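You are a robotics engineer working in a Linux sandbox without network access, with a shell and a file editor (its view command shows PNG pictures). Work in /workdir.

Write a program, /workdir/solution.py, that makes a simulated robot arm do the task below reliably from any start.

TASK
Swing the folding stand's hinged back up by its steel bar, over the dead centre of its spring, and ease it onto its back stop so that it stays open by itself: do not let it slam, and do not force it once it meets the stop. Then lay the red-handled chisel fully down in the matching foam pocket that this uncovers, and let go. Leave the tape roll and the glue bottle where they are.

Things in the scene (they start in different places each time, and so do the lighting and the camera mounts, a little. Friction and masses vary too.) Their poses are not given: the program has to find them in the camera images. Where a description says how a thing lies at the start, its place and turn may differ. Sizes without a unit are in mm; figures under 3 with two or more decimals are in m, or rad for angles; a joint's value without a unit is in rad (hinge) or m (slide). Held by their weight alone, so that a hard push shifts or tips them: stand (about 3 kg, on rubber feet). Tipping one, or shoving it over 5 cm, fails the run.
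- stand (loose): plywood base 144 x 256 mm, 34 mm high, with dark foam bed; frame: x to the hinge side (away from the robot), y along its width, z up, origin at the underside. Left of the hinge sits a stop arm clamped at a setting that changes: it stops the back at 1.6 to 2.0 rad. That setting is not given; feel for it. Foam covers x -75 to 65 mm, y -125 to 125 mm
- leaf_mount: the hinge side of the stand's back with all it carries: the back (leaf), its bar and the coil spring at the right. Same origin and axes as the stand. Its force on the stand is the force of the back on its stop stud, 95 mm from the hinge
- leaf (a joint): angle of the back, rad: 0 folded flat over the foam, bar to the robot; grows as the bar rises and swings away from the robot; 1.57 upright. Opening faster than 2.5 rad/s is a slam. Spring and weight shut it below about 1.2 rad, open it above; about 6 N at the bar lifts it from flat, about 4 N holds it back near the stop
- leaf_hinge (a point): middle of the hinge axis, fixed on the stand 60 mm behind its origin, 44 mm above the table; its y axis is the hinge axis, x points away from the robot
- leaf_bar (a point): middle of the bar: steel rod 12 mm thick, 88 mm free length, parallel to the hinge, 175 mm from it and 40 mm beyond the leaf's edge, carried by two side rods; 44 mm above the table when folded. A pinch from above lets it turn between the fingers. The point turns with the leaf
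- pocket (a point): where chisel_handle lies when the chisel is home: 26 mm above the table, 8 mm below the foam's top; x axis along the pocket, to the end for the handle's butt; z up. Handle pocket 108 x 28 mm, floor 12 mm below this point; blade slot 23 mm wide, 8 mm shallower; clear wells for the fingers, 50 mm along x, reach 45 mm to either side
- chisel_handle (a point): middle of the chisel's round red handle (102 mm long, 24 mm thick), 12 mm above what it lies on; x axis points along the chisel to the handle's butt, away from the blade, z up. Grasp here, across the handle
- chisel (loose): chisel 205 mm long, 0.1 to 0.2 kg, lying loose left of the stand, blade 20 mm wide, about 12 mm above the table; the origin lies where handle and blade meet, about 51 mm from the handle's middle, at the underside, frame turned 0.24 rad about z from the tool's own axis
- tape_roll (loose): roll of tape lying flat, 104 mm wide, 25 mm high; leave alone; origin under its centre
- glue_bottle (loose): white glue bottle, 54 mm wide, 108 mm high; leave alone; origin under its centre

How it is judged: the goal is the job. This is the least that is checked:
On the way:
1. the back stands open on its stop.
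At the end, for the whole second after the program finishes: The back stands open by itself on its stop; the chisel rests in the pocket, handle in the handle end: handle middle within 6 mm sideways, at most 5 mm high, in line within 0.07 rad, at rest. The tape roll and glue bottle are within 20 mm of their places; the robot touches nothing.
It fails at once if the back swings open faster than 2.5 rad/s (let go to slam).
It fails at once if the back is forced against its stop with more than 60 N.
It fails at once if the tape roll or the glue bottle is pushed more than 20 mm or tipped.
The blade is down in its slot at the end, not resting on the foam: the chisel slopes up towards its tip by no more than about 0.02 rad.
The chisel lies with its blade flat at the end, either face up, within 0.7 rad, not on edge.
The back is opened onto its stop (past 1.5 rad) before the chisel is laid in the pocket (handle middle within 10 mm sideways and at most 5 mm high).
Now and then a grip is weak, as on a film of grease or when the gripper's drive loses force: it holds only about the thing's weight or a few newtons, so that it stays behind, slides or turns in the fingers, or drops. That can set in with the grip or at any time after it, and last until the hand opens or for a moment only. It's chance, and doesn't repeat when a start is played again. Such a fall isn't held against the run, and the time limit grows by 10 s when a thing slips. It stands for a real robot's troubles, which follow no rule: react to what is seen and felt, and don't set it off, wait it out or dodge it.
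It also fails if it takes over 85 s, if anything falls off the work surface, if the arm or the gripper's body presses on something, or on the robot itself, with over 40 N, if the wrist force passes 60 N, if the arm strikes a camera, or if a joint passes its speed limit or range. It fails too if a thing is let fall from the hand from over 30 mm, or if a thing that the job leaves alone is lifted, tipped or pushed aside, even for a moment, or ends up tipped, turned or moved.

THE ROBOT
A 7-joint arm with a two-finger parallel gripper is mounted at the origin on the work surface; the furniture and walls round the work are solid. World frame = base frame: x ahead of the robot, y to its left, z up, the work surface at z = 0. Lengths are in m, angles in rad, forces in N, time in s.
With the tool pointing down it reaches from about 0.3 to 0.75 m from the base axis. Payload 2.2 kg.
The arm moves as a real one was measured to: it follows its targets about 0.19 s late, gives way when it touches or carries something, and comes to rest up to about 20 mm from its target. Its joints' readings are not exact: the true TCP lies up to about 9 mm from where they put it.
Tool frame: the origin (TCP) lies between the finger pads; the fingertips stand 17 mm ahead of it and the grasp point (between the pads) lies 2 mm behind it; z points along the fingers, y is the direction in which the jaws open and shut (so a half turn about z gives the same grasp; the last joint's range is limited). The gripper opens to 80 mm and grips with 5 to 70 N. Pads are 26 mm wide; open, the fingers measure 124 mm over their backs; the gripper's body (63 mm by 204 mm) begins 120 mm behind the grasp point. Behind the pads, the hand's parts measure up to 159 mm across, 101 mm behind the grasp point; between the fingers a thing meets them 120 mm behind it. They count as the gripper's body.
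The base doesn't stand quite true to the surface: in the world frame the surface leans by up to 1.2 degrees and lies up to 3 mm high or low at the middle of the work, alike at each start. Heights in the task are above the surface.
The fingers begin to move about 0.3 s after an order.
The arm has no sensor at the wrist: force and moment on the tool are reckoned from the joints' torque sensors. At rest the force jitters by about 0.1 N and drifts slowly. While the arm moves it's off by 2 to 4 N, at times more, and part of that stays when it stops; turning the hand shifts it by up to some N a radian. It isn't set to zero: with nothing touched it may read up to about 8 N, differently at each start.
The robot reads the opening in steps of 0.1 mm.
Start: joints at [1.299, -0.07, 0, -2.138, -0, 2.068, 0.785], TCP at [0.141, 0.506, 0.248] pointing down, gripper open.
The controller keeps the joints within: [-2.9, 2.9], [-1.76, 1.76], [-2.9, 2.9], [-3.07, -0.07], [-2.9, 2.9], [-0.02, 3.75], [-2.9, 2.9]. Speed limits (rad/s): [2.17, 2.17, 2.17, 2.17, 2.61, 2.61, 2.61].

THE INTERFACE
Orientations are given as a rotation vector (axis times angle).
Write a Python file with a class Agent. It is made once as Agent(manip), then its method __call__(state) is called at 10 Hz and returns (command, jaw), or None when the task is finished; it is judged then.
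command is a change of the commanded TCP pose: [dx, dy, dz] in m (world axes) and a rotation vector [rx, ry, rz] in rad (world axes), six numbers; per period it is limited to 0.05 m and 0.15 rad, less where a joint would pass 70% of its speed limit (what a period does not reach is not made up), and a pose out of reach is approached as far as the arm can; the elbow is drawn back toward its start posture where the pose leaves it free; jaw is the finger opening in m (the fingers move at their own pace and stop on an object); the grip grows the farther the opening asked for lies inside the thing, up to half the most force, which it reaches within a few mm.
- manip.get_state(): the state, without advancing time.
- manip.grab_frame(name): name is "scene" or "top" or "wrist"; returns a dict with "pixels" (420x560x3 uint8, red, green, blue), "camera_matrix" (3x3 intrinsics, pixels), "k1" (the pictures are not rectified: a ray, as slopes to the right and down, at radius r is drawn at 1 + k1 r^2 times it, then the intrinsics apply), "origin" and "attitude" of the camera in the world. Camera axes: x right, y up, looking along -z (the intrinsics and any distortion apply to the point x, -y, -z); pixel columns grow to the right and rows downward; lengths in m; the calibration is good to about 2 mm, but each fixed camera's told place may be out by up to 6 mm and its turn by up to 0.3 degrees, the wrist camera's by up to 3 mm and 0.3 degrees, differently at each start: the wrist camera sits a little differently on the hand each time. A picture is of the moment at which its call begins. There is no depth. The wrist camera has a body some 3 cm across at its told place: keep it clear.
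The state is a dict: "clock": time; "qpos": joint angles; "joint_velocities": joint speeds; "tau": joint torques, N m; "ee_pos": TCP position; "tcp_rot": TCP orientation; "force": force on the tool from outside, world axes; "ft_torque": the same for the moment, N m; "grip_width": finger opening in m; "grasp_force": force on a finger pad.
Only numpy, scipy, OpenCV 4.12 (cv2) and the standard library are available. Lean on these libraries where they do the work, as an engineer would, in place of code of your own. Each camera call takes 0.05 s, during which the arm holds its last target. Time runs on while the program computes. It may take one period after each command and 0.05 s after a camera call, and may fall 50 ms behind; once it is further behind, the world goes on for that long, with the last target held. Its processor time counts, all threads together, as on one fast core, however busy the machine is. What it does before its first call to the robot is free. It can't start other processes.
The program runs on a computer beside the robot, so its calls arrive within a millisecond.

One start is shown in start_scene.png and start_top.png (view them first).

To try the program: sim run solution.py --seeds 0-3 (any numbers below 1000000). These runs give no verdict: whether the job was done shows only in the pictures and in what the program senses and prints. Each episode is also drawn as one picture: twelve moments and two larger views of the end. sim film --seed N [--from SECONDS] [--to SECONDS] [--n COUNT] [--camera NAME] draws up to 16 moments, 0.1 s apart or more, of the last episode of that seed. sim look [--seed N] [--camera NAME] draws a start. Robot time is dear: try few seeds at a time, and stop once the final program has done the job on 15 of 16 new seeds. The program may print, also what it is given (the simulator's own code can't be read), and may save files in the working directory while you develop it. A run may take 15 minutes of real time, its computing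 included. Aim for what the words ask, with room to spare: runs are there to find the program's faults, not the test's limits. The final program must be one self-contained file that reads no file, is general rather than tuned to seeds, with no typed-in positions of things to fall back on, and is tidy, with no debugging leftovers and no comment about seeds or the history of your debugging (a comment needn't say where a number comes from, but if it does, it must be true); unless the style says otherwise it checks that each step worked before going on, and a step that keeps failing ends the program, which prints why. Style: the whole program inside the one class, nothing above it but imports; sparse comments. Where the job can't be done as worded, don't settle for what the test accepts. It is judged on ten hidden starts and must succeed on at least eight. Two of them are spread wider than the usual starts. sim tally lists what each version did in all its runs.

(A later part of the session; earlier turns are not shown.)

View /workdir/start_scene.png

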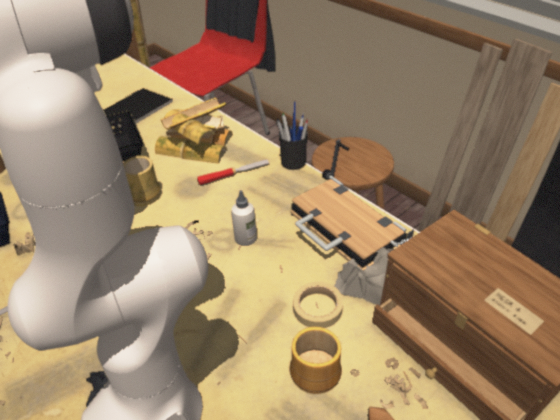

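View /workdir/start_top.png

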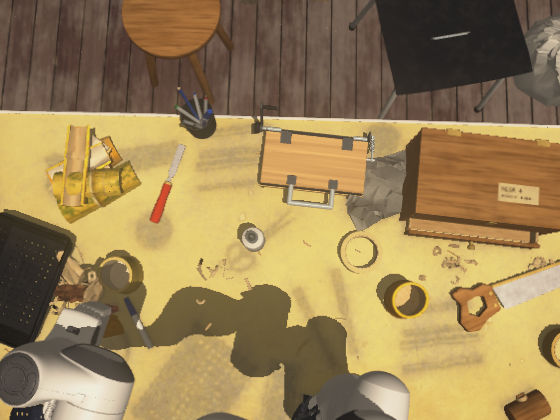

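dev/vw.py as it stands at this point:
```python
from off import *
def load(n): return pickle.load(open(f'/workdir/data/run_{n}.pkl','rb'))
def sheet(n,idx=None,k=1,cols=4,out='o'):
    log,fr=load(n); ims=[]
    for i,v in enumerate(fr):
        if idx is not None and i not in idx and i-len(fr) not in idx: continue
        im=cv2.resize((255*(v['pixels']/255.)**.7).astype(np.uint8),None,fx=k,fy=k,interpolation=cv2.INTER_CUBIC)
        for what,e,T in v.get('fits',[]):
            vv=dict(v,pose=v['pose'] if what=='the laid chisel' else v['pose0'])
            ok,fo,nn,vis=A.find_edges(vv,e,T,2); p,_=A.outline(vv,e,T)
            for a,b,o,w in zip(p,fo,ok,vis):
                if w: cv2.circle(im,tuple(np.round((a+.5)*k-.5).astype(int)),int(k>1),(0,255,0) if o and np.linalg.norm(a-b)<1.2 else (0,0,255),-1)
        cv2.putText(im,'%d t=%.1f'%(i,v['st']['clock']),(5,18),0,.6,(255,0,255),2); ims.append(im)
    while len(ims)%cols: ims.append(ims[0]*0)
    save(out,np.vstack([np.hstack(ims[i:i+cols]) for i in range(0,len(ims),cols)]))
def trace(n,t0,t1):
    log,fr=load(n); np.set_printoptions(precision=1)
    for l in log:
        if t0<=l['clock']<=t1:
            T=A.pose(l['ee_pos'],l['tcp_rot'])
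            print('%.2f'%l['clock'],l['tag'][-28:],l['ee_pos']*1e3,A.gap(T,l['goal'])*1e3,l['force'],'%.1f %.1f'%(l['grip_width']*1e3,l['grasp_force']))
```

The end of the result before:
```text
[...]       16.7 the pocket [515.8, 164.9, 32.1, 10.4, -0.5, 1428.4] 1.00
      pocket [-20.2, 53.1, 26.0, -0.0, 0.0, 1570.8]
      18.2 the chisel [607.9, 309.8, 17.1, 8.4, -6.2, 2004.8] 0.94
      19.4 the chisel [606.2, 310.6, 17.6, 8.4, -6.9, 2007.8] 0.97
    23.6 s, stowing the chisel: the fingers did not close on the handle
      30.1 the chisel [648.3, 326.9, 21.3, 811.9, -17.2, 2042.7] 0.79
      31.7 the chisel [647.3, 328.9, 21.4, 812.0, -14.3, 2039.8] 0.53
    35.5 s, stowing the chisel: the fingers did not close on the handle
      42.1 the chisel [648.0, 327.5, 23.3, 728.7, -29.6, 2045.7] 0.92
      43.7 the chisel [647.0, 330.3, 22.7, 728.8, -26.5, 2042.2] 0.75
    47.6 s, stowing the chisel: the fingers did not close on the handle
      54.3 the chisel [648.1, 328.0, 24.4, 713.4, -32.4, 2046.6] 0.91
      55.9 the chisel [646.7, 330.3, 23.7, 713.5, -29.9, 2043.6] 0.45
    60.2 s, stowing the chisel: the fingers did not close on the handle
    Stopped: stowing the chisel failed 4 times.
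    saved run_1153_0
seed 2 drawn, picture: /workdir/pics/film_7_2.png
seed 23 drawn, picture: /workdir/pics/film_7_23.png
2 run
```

```bash
cd /workdir/dev; python3 -c "
from vw import *
sheet('1153_0',range(4,16))
sheet('9083_0',range(5,13),out='o2')
trace('1153_0',19,25.5); trace('9083_0',19,24)
"; cd ..; sim film --seed 23 --from 19 --to 25 --n 12 --camera wrist
```

View /workdir/data/o.png

View /workdir/data/o2.png

```text
19.08 stow_chisel/pick_chisel/move [608.1 304.9  64.5] [-2.  -1.2  2.5 -0.2  6.2 -4.8] [-5.3  3.9 -1.7] 38.0 0.0
19.18 stow_chisel/pick_chisel/move [608.4 304.5  59.5] [-1.7 -1.5 -2.5 -1.3  6.1 -3.7] [-4.2  2.6 -0.8] 38.0 0.0
19.28 stow_chisel/pick_chisel/move [609.1 304.7  59.7] [-0.9 -1.4 -2.3 -2.   4.  -3.4] [-4.2  2.9  0.8] 38.0 0.0
19.38 _chisel/pick_chisel/approach [610.9 305.6  61.5] [ 2.5 -1.2 -0.5 -1.3 -0.3 -5.8] [-4.6  4.3 -1.5] 38.0 0.0
19.53 _chisel/pick_chisel/approach [612.5 306.5  63.1] [ 4.1 -0.4  3.6 -0.2 -4.  -5.5] [-5.   3.7  0.1] 38.0 0.0
19.63 _chisel/pick_chisel/approach [612.4 306.6  63.2] [ 4.1 -0.2  6.1 -0.2 -4.1 -4.7] [-5.1  3.3 -0.8] 38.0 0.0
19.73 _chisel/pick_chisel/approach [611.9 306.7  62.7] [ 3.6 -0.2  8.2 -0.8 -3.4 -3.1] [-4.   3.6 -0. ] 38.0 0.0
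19.83 _chisel/pick_chisel/approach [610.9 306.2  61.2] [ 2.6 -0.7  9.2 -2.1 -2.6 -2.4] [-5.2  4.3 -0.4] 38.0 0.0
19.93 _chisel/pick_chisel/approach [609.7 305.5  59.1] [ 1.4 -1.4  9.6 -3.7 -2.1 -2. ] [-5.9  4.2 -0.3] 38.0 0.0
20.03 _chisel/pick_chisel/approach [608.7 305.1  56.9] [ 0.5 -1.8  9.8 -4.8 -2.  -1.5] [-5.1  4.6  0.1] 38.0 0.0
20.13 _chisel/pick_chisel/approach [608.2 305.   54.4] [ 0.  -1.9  9.9 -4.9 -1.9 -1.2] [-6.3  4.3 -1.1] 38.0 0.0
20.23 _chisel/pick_chisel/approach [608.1 305.1  51.7] [-0.1 -1.8  9.7 -3.8 -0.8 -1.2] [-6.   4.6 -2.2] 38.0 0.0
20.33 _chisel/pick_chisel/approach [607.9 305.   48.7] [-0.2 -1.9  9.1 -2.8  0.6 -1.3] [-6.3  3.9 -0.9] 38.0 0.0
20.43 _chisel/pick_chisel/approach [608.  304.8  45.7] [-0.1 -2.1  8.6 -3.1  0.8 -1.6] [-5.8  4.2  1.2] 38.0 0.0
20.53 _chisel/pick_chisel/approach [608.1 304.9  42.8] [-0.  -2.   8.3 -4.3 -0.1 -0.9] [-5.8  3.9  1.1] 38.0 0.0
20.63 _chisel/pick_chisel/approach [607.9 305.5  40.2] [-0.1 -1.4  8.2 -5.1 -1.   0.2] [-6.7  4.5  1. ] 38.0 0.0
20.73 _chisel/pick_chisel/approach [607.9 306.2  38.2] [-0.2 -0.7  8.6 -3.9 -1.2 -0.5] [-8.5  2.6  3.2] 38.0 1.4
20.83 _chisel/pick_chisel/approach [608.  306.1  37.9] [-0.1 -0.8 10.8 -2.  -0.5 -1.6] [-8.6  3.2  3.8] 37.9 1.5
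20.93 stow_chisel/pick_chisel/move [608.  306.1  37.5] [-0.2 -0.8 -1.2 -0.8  0.2 -0.6] [-8.4  2.9  4.7] 37.9 1.8
21.03 stow_chisel/pick_chisel/move [608.2 305.8  36.8] [ 0.  -1.1 -3.2 -1.1 -0.3 -0.3] [-7.8  2.9  6. ] 37.9 2.4
21.13 stow_chisel/pick_chisel/move [608.4 305.7  37.4] [ 0.3 -1.2 -2.6 -2.3 -1.   0. ] [-7.8  2.2  3.5] 37.9 1.9
21.23 stow_chisel/pick_chisel/move [608.1 305.5  38.5] [-0.  -1.4 -1.5 -4.4  0.6  0.2] [-6.4  4.1  1.8] 37.9 0.7
21.33 stow_chisel/pick_chisel/move [608.5 305.9  39.2] [ 0.3 -1.  -0.9 -3.3  0.6 -1.1] [-6.   3.4  2.1] 37.9 0.7
21.43 tow_chisel/pick_chisel/close [608.4 306.1  39.2] [ 0.2 -0.8 -0.9 -1.9  1.4 -2.9] [-5.7  3.5  1.8] 37.9 0.7
21.53 tow_chisel/pick_chisel/close [608.4 306.1  39.2] [ 0.2 -0.8 -0.9 -1.4  1.6 -2.6] [-5.6  3.9  1.6] 37.9 0.7
21.63 tow_chisel/pick_chisel/close [608.4 306.   39.1] [ 0.3 -0.9 -0.9 -2.3  1.2 -2.3] [-5.3  3.6  1.6] 37.9 0.6
21.73 tow_chisel/pick_chisel/close [608.4 306.   39.1] [ 0.3 -0.9 -1.  -3.7  0.6 -1.7] [-5.3  3.4  1.9] 37.9 0.8
21.83 tow_chisel/pick_chisel/close [608.3 306.1  39.1] [ 0.2 -0.8 -1.  -4.5  0.2 -1.1] [-3.7  4.1  0.5] 31.8 0.0
21.93 tow_chisel/pick_chisel/close [608.  306.7  39.1] [-0.1 -0.2 -1.  -4.7  0.1 -0. ] [-3.9  4.6  0.2] 22.3 0.0
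22.03 tow_chisel/pick_chisel/close [608.  307.1  39.2] [-0.2  0.2 -0.9 -4.8 -0.2  0.5] [-4.9  4.4  5.2] 12.4 11.2
22.13 tow_chisel/pick_chisel/close [610.8 308.2  43.9] [ 2.7  1.3  3.9 -1.6 -7.8  0.1] [-5.6  3.3  1. ] 3.0 0.0
22.23 tow_chisel/pick_chisel/close [611.2 308.5  44.9] [ 3.   1.6  4.8 -0.6 -8.8 -0.7] [-7.   3.8  0.1] 0.5 0.0
22.33 tow_chisel/pick_chisel/close [610.9 308.3  44.1] [ 2.7  1.4  4.1 -1.2 -8.  -0.8] [-6.8  5.1 -1.2] 0.5 0.0
22.43 hisel/pick_chisel/close/hold [610.7 308.3  43.8] [ 2.6  1.4  3.7 -1.6 -7.6 -0.9] [-6.9  5.2 -1.1] 0.5 0.0
22.53 chisel/set_down/release/hold [610.7 308.4  43.8] [ 2.5  1.4  3.7 -1.7 -7.5 -1.1] [-6.6  5.1 -0.9] 0.5 0.0
22.63 chisel/set_down/release/hold [610.7 308.4  43.7] [ 2.5  1.5  3.7 -1.8 -7.5 -1.3] [-6.7  5.2 -0.8] 0.5 0.0
22.73 chisel/set_down/release/hold [610.7 308.4  43.7] [ 2.5  1.5  3.7 -1.8 -7.5 -1.6] [-6.9  5.  -1. ] 0.5 0.0
22.83 chisel/set_down/release/hold [610.7 308.3  43.7] [ 2.5  1.4  3.7 -1.8 -7.5 -1.8] [-6.8  5.  -0.9] 0.5 0.0
22.93 chisel/set_down/release/hold [610.7 308.3  43.7] [ 2.5  1.4  3.7 -1.9 -7.5 -2.1] [-6.9  5.2 -1.1] 6.6 0.0
23.03 chisel/set_down/release/hold [610.7 308.3  43.7] [ 2.5  1.4  3.7 -1.9 -7.5 -2.3] [-6.7  5.4 -1.1] 16.1 0.0
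23.13 chisel/set_down/release/move [610.7 308.3  43.7] [ 2.5  1.4 -0.6 -1.9 -7.5 -2.5] [-6.6  5.4 -1.1] 26.1 0.0
23.23 chisel/set_down/release/move [610.6 308.4  43.7] [  2.3   1.5 -11.9  -1.8  -7.5  -2.7] [-6.7  5.2 -1.2] 32.8 0.0
23.33 chisel/set_down/release/move [610.3 308.8  43.7] [  1.8   1.9 -25.8   0.9  -5.5   0.2] [-5.9  5.1 -1.2] 33.9 0.0
23.43 chisel/set_down/release/move [609.2 308.3  45.3] [  0.7   1.5 -35.5   1.6  -1.    3.3] [-5.3  5.7 -2.3] 34.0 0.0
23.53 chisel/set_down/release/move [608.7 307.5  52.1] [  0.    0.7 -32.9  -0.1   1.7   3.4] [-5.7  3.  -1.7] 34.0 0.0
23.63 chisel/find_chisel/rise/move [609.1 307.2  64.2] [  0.5   0.3 -25.1  -0.9   1.3   3.1] [-4.5  5.  -0.2] 34.0 0.0
23.73 chisel/find_chisel/rise/move [610.1 307.3  77.2] [  1.5   0.5 -23.9  -0.3  -1.2   2.7] [-4.   4.8 -0.4] 34.0 0.0
23.83 chisel/find_chisel/rise/move [610.3 307.4  86.8] [  1.7   0.6 -31.2   0.9  -2.8   2.1] [-4.3  3.5 -0.4] 34.0 0.0
23.93 chisel/find_chisel/rise/move [609.9 307.3  94.2] [  1.3   0.4 -42.8   0.4  -1.2   1.6] [-4.7  3.5 -0.5] 34.0 0.0
24.03 chisel/find_chisel/rise/move [609.8 307.1 103.5] [  1.2   0.3 -50.5  -1.3   1.7   1.4] [-5.5  4.3 -2.2] 40.1 0.0
24.13 chisel/find_chisel/rise/move [610.6 307.3 117.2] [  2.    0.5 -48.6  -2.3   3.    1.2] [-5.3  3.9 -1.5] 49.8 0.0
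24.23 chisel/find_chisel/rise/move [611.4 307.6 134.6] [  2.8   0.8 -35.4  -1.6   2.1   0.5] [-4.1  4.4 -0.6] 54.4 0.0
24.33 isel/find_chisel/travel/move [611.5 307.8 152. ] [  5.5  -0.2 -18.4   0.1  -0.2   3.8] [-5.8  3.8  0.4] 54.9 0.0
24.48 isel/find_chisel/travel/move [610.6 307.3 169.1] [12.4 -3.9 -2.5  1.8 -3.7 15.5] [-5.2  2.8 -0.4] 55.0 0.0
24.58 isel/find_chisel/travel/move [609.6 307.7 172.4] [24.2 -8.9 -1.3  2.4 -4.6 35.6] [-4.   3.7  0.1] 55.0 0.0
24.68 isel/find_chisel/travel/move [605.5 309.2 170.7] [ 37.6 -14.7  -5.8   0.9  -0.8  57.3] [-3.7  3.9  1. ] 55.0 0.0
24.78 isel/find_chisel/travel/move [598.2 313.5 167.5] [ 52.1 -19.6 -12.5   0.3   1.6  78.1] [-4.8  4.6 -1. ] 55.0 0.0
24.88 isel/find_chisel/travel/move [587.  320.4 166.3] [ 66.5 -23.4 -17.7  -0.3   3.2  97.6] [-3.5  2.7 -0.2] 55.0 0.0
24.98 isel/find_chisel/travel/move [571.2 329.4 168.6] [ 79.7 -26.5 -20.   -0.6   3.4 115.5] [-3.2  3.5 -1. ] 55.0 0.0
25.08 isel/find_chisel/travel/move [550.7 340.2 173.7] [ 90.7 -29.  -19.9  -0.6   2.6 131.1] [-5.   3.2  0.2] 55.0 0.0
25.18 isel/find_chisel/travel/move [525.  352.6 180.1] [ 98.5 -30.6 -18.9   0.1   2.3 144.1] [-3.1  3.3 -1.1] 55.0 0.0
25.28 isel/find_chisel/travel/move [494.7 366.5 186.8] [102.8 -31.2 -17.7   1.2   3.1 154.5] [-2.7  3.5 -0.4] 55.0 0.0
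25.38 isel/find_chisel/travel/move [460.8 381.1 193.3] [103.9 -31.2 -16.7   1.8   4.3 162.1] [-3.9  4.3  0.9] 55.0 0.0
25.48 isel/find_chisel/travel/move [425.  395.7 199.6] [102.7 -31.1 -15.9   1.4   4.7 166.3] [-5.2  4.1 -0.5] 55.0 0.0
19.09 stow_chisel/pick_chisel/move [390.6 231.2  81. ] [-3.9 -5.4 19.  -1.6 -4.8 -0.3] [-1.2 -0.5 -5.7] 38.0 0.0
19.19 stow_chisel/pick_chisel/move [390.4 230.9  68.6] [-4.2 -5.7  6.5 -3.9  1.8 -0.5] [ 0.5 -0.9 -5.5] 38.0 0.0
19.29 stow_chisel/pick_chisel/move [391.3 231.4  62.4] [-3.3 -5.2  0.4 -5.1  6.  -1.6] [ 0.3 -1.4 -4.3] 38.0 0.0
19.39 stow_chisel/pick_chisel/move [393.1 232.5  61.3] [-1.5 -4.  -0.7 -4.4  5.2 -1.6] [ 0.7 -1.7 -4.7] 38.0 0.0
19.49 _chisel/pick_chisel/approach [394.7 233.6  62.3] [ 1.6 -3.3  0.1 -3.1  2.3 -3.8] [ 0.9 -1.1 -5.2] 38.0 0.0
19.64 _chisel/pick_chisel/approach [395.5 234.6  63. ] [ 2.7 -2.5  3.3 -2.4  0.2 -2.6] [-1.7 -1.1 -4.5] 38.0 0.0
19.74 _chisel/pick_chisel/approach [395.4 235.4  63.1] [ 2.9 -2.   5.9 -1.8 -0.5 -1.9] [-0.5 -1.7 -4.6] 38.0 0.0
19.84 _chisel/pick_chisel/approach [395.  236.4  62.8] [ 2.7 -1.1  8.  -0.1 -1.9 -2.4] [-0.5 -1.5 -4.3] 38.0 0.0
19.94 _chisel/pick_chisel/approach [393.9 236.7  61.6] [ 1.9 -0.9  9.3  0.8 -2.9 -3.1] [ 0.7 -0.4 -5. ] 38.0 0.0
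20.04 _chisel/pick_chisel/approach [392.7 236.5  59.7] [ 1.  -1.4  9.9  0.3 -3.4 -2.6] [-0.7 -1.1 -5.9] 38.0 0.0
20.14 _chisel/pick_chisel/approach [392.  236.4  57.5] [ 0.5 -1.6 10.2 -0.6 -3.1 -1.9] [-1.1 -1.8 -4.9] 38.0 0.0
20.24 _chisel/pick_chisel/approach [391.7 236.5  54.9] [ 0.4 -1.6 10.1 -1.2 -2.2 -0.7] [-0.4 -1.1 -5.4] 38.0 0.0
20.34 _chisel/pick_chisel/approach [391.4 236.6  51.9] [ 0.4 -1.7  9.5 -0.9 -0.9  0. ] [-0.4 -1.6 -4.8] 38.0 0.0
20.44 _chisel/pick_chisel/approach [391.2 236.9  48.8] [ 0.5 -1.6  8.9  0.1  0.2 -0.4] [ 0.1 -1.6 -4.3] 38.0 0.0
20.54 _chisel/pick_chisel/approach [391.2 237.2  45.9] [ 0.7 -1.5  8.5  0.2  0.3 -1.2] [ 0.2 -2.5 -5.3] 38.0 0.0
20.64 _chisel/pick_chisel/approach [391.1 237.6  43.2] [ 0.9 -1.2  8.3 -0.3 -0.3 -0.4] [ 0.  -1.5 -4.7] 38.0 0.0
20.74 _chisel/pick_chisel/approach [390.9 238.3  40.8] [ 0.9 -0.7  8.3 -0.7 -0.9  1. ] [-1.1 -1.6 -4.4] 38.0 0.0
20.84 _chisel/pick_chisel/approach [390.7 238.9  38.4] [ 1.  -0.3  8.5 -0.5 -1.1  0.9] [-0.9 -1.8 -4.5] 38.0 0.0
20.94 _chisel/pick_chisel/approach [390.5 239.3  36.1] [ 1.1  0.   8.6  0.5 -0.6 -1.3] [-0.7 -0.9 -4.3] 38.0 0.0
21.04 _chisel/pick_chisel/approach [390.4 239.5  33.6] [ 1.3 -0.   8.6  1.5 -0.2 -1.9] [-0.   0.6 -4.8] 38.0 0.0
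21.14 _chisel/pick_chisel/approach [390.3 239.2  31. ] [ 1.4 -0.4  8.5  1.2 -0.4 -0.8] [ 0.  -0.5 -4.1] 38.0 0.0
21.24 _chisel/pick_chisel/approach [389.9 239.2  28.4] [ 1.3 -0.6  8.3  0.4 -0.7 -0.3] [-0.8 -0.9 -4.6] 38.0 0.0
21.34 _chisel/pick_chisel/approach [389.4 239.5  25.8] [ 1.1 -0.5  8.2 -0.3 -0.9  0.8] [-0.3 -1.  -4.4] 38.0 0.0
21.44 stow_chisel/pick_chisel/move [389.1 240.   23.4] [ 0.1  0.4 -0.6 -0.4 -1.1  0.8] [-0.2 -2.1  0.2] 38.0 2.8
21.54 stow_chisel/pick_chisel/move [389.3 240.   23.2] [ 0.2  0.5 -1.5  0.6 -1.  -1.5] [-1.7 -2.4  3. ] 37.9 3.7
21.64 stow_chisel/pick_chisel/move [389.4 239.9  23.8] [ 0.3  0.3 -0.9  0.6 -1.1 -1.8] [-1.  -2.2 -2.1] 37.9 0.9
21.74 stow_chisel/pick_chisel/move [389.5 239.7  24.2] [ 0.4  0.2 -0.5  0.4 -1.3 -1.9] [-0.  -1.4 -3.7] 38.0 0.0
21.84 stow_chisel/pick_chisel/move [389.6 239.6  24.1] [ 0.5  0.1 -0.5 -0.  -1.4 -2. ] [ 0.2 -1.8 -4. ] 38.0 0.0
21.94 tow_chisel/pick_chisel/close [389.6 239.6  24.1] [ 0.5  0.  -0.6 -0.2 -1.5 -1.9] [ 0.3 -2.1 -3.9] 38.0 0.0
22.04 tow_chisel/pick_chisel/close [389.6 239.5  24.1] [ 0.5  0.  -0.6 -0.3 -1.5 -1.7] [ 0.2 -2.3 -4.2] 38.0 0.0
22.14 tow_chisel/pick_chisel/close [389.6 239.5  24.1] [ 0.5 -0.  -0.6 -0.4 -1.6 -1.7] [ 0.5 -2.1 -4. ] 38.0 0.0
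22.24 tow_chisel/pick_chisel/close [389.6 239.5  24.1] [ 0.5  0.  -0.6 -0.6 -1.7 -1.4] [ 0.7 -1.9 -3.8] 38.0 0.1
22.34 tow_chisel/pick_chisel/close [389.5 239.5  24.1] [ 0.4  0.  -0.6 -0.8 -1.8 -1.2] [ 0.6 -1.9 -3.9] 31.8 0.0
22.44 tow_chisel/pick_chisel/close [389.5 239.6  24.1] [ 0.4  0.1 -0.6 -0.9 -1.8 -1. ] [ 0.9 -2.5 -3.8] 22.3 2.7
22.54 hisel/pick_chisel/close/hold [389.5 239.6  24.1] [ 0.4  0.1 -0.6 -1.1 -1.9 -0.9] [-0.1 -2.7 -4. ] 20.3 34.9
22.64 stow_chisel/pick_chisel/move [389.5 239.6  24.1] [ 0.4  0.1 -5.  -1.2 -1.9 -0.8] [-0.2 -2.7 -3.9] 20.3 34.9
22.79 stow_chisel/pick_chisel/move [389.5 239.6  24.1] [  0.4   0.1 -17.6  -1.3  -2.   -0.7] [-0.3 -2.7 -3.5] 20.3 34.9
22.89 stow_chisel/pick_chisel/move [389.2 239.3  24.5] [  0.1  -0.2 -36.5  -1.9  -0.3  -0.8] [ 0.2 -2.4 -5.9] 20.3 34.9
22.99 stow_chisel/pick_chisel/move [387.9 238.7  27.8] [ -1.2  -0.8 -56.9  -3.7   6.7  -0.4] [-1.1 -1.5 -6.6] 20.3 34.9
23.14 stow_chisel/pick_chisel/move [388.  239.9  44.1] [ -1.1   0.3 -65.9  -1.6  11.2   3.1] [-0.1 -2.3 -4.9] 20.3 34.9
23.24 stow_chisel/pick_chisel/move [388.6 241.2  60.1] [ -0.5   1.7 -73.6   1.4  11.    4.9] [-0.1 -1.4 -6.8] 20.3 34.9
23.34 stow_chisel/pick_chisel/move [389.5 242.1  80.8] [  0.4   2.6 -72.2   2.3  10.    5.7] [-0.6 -0.2 -7.4] 20.3 34.9
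23.49 stow_chisel/pick_chisel/move [391.9 243.4 116.6] [  2.8   3.9 -49.    3.9   5.4   5. ] [-0.4 -1.8 -5.1] 20.3 34.9
23.59 stow_chisel/pick_chisel/move [392.5 243.4 136.2] [  3.4   3.8 -33.8   4.5   2.    4.2] [-0.5 -0.3 -5.7] 20.3 34.9
23.69 stow_chisel/set_down/move [391.7 242.5 152. ] [ -1.6   0.9 -18.    5.9  -2.   20.4] [-0.7 -1.6 -4.5] 20.3 34.9
23.94 stow_chisel/set_down/move [389.  240.8 168.5] [-16.2  -6.6  -1.5  11.7 -12.3  66.4] [ 0.2 -0.5 -4.2] 20.3 34.9
picture: /workdir/pics/part_0_23.png
```

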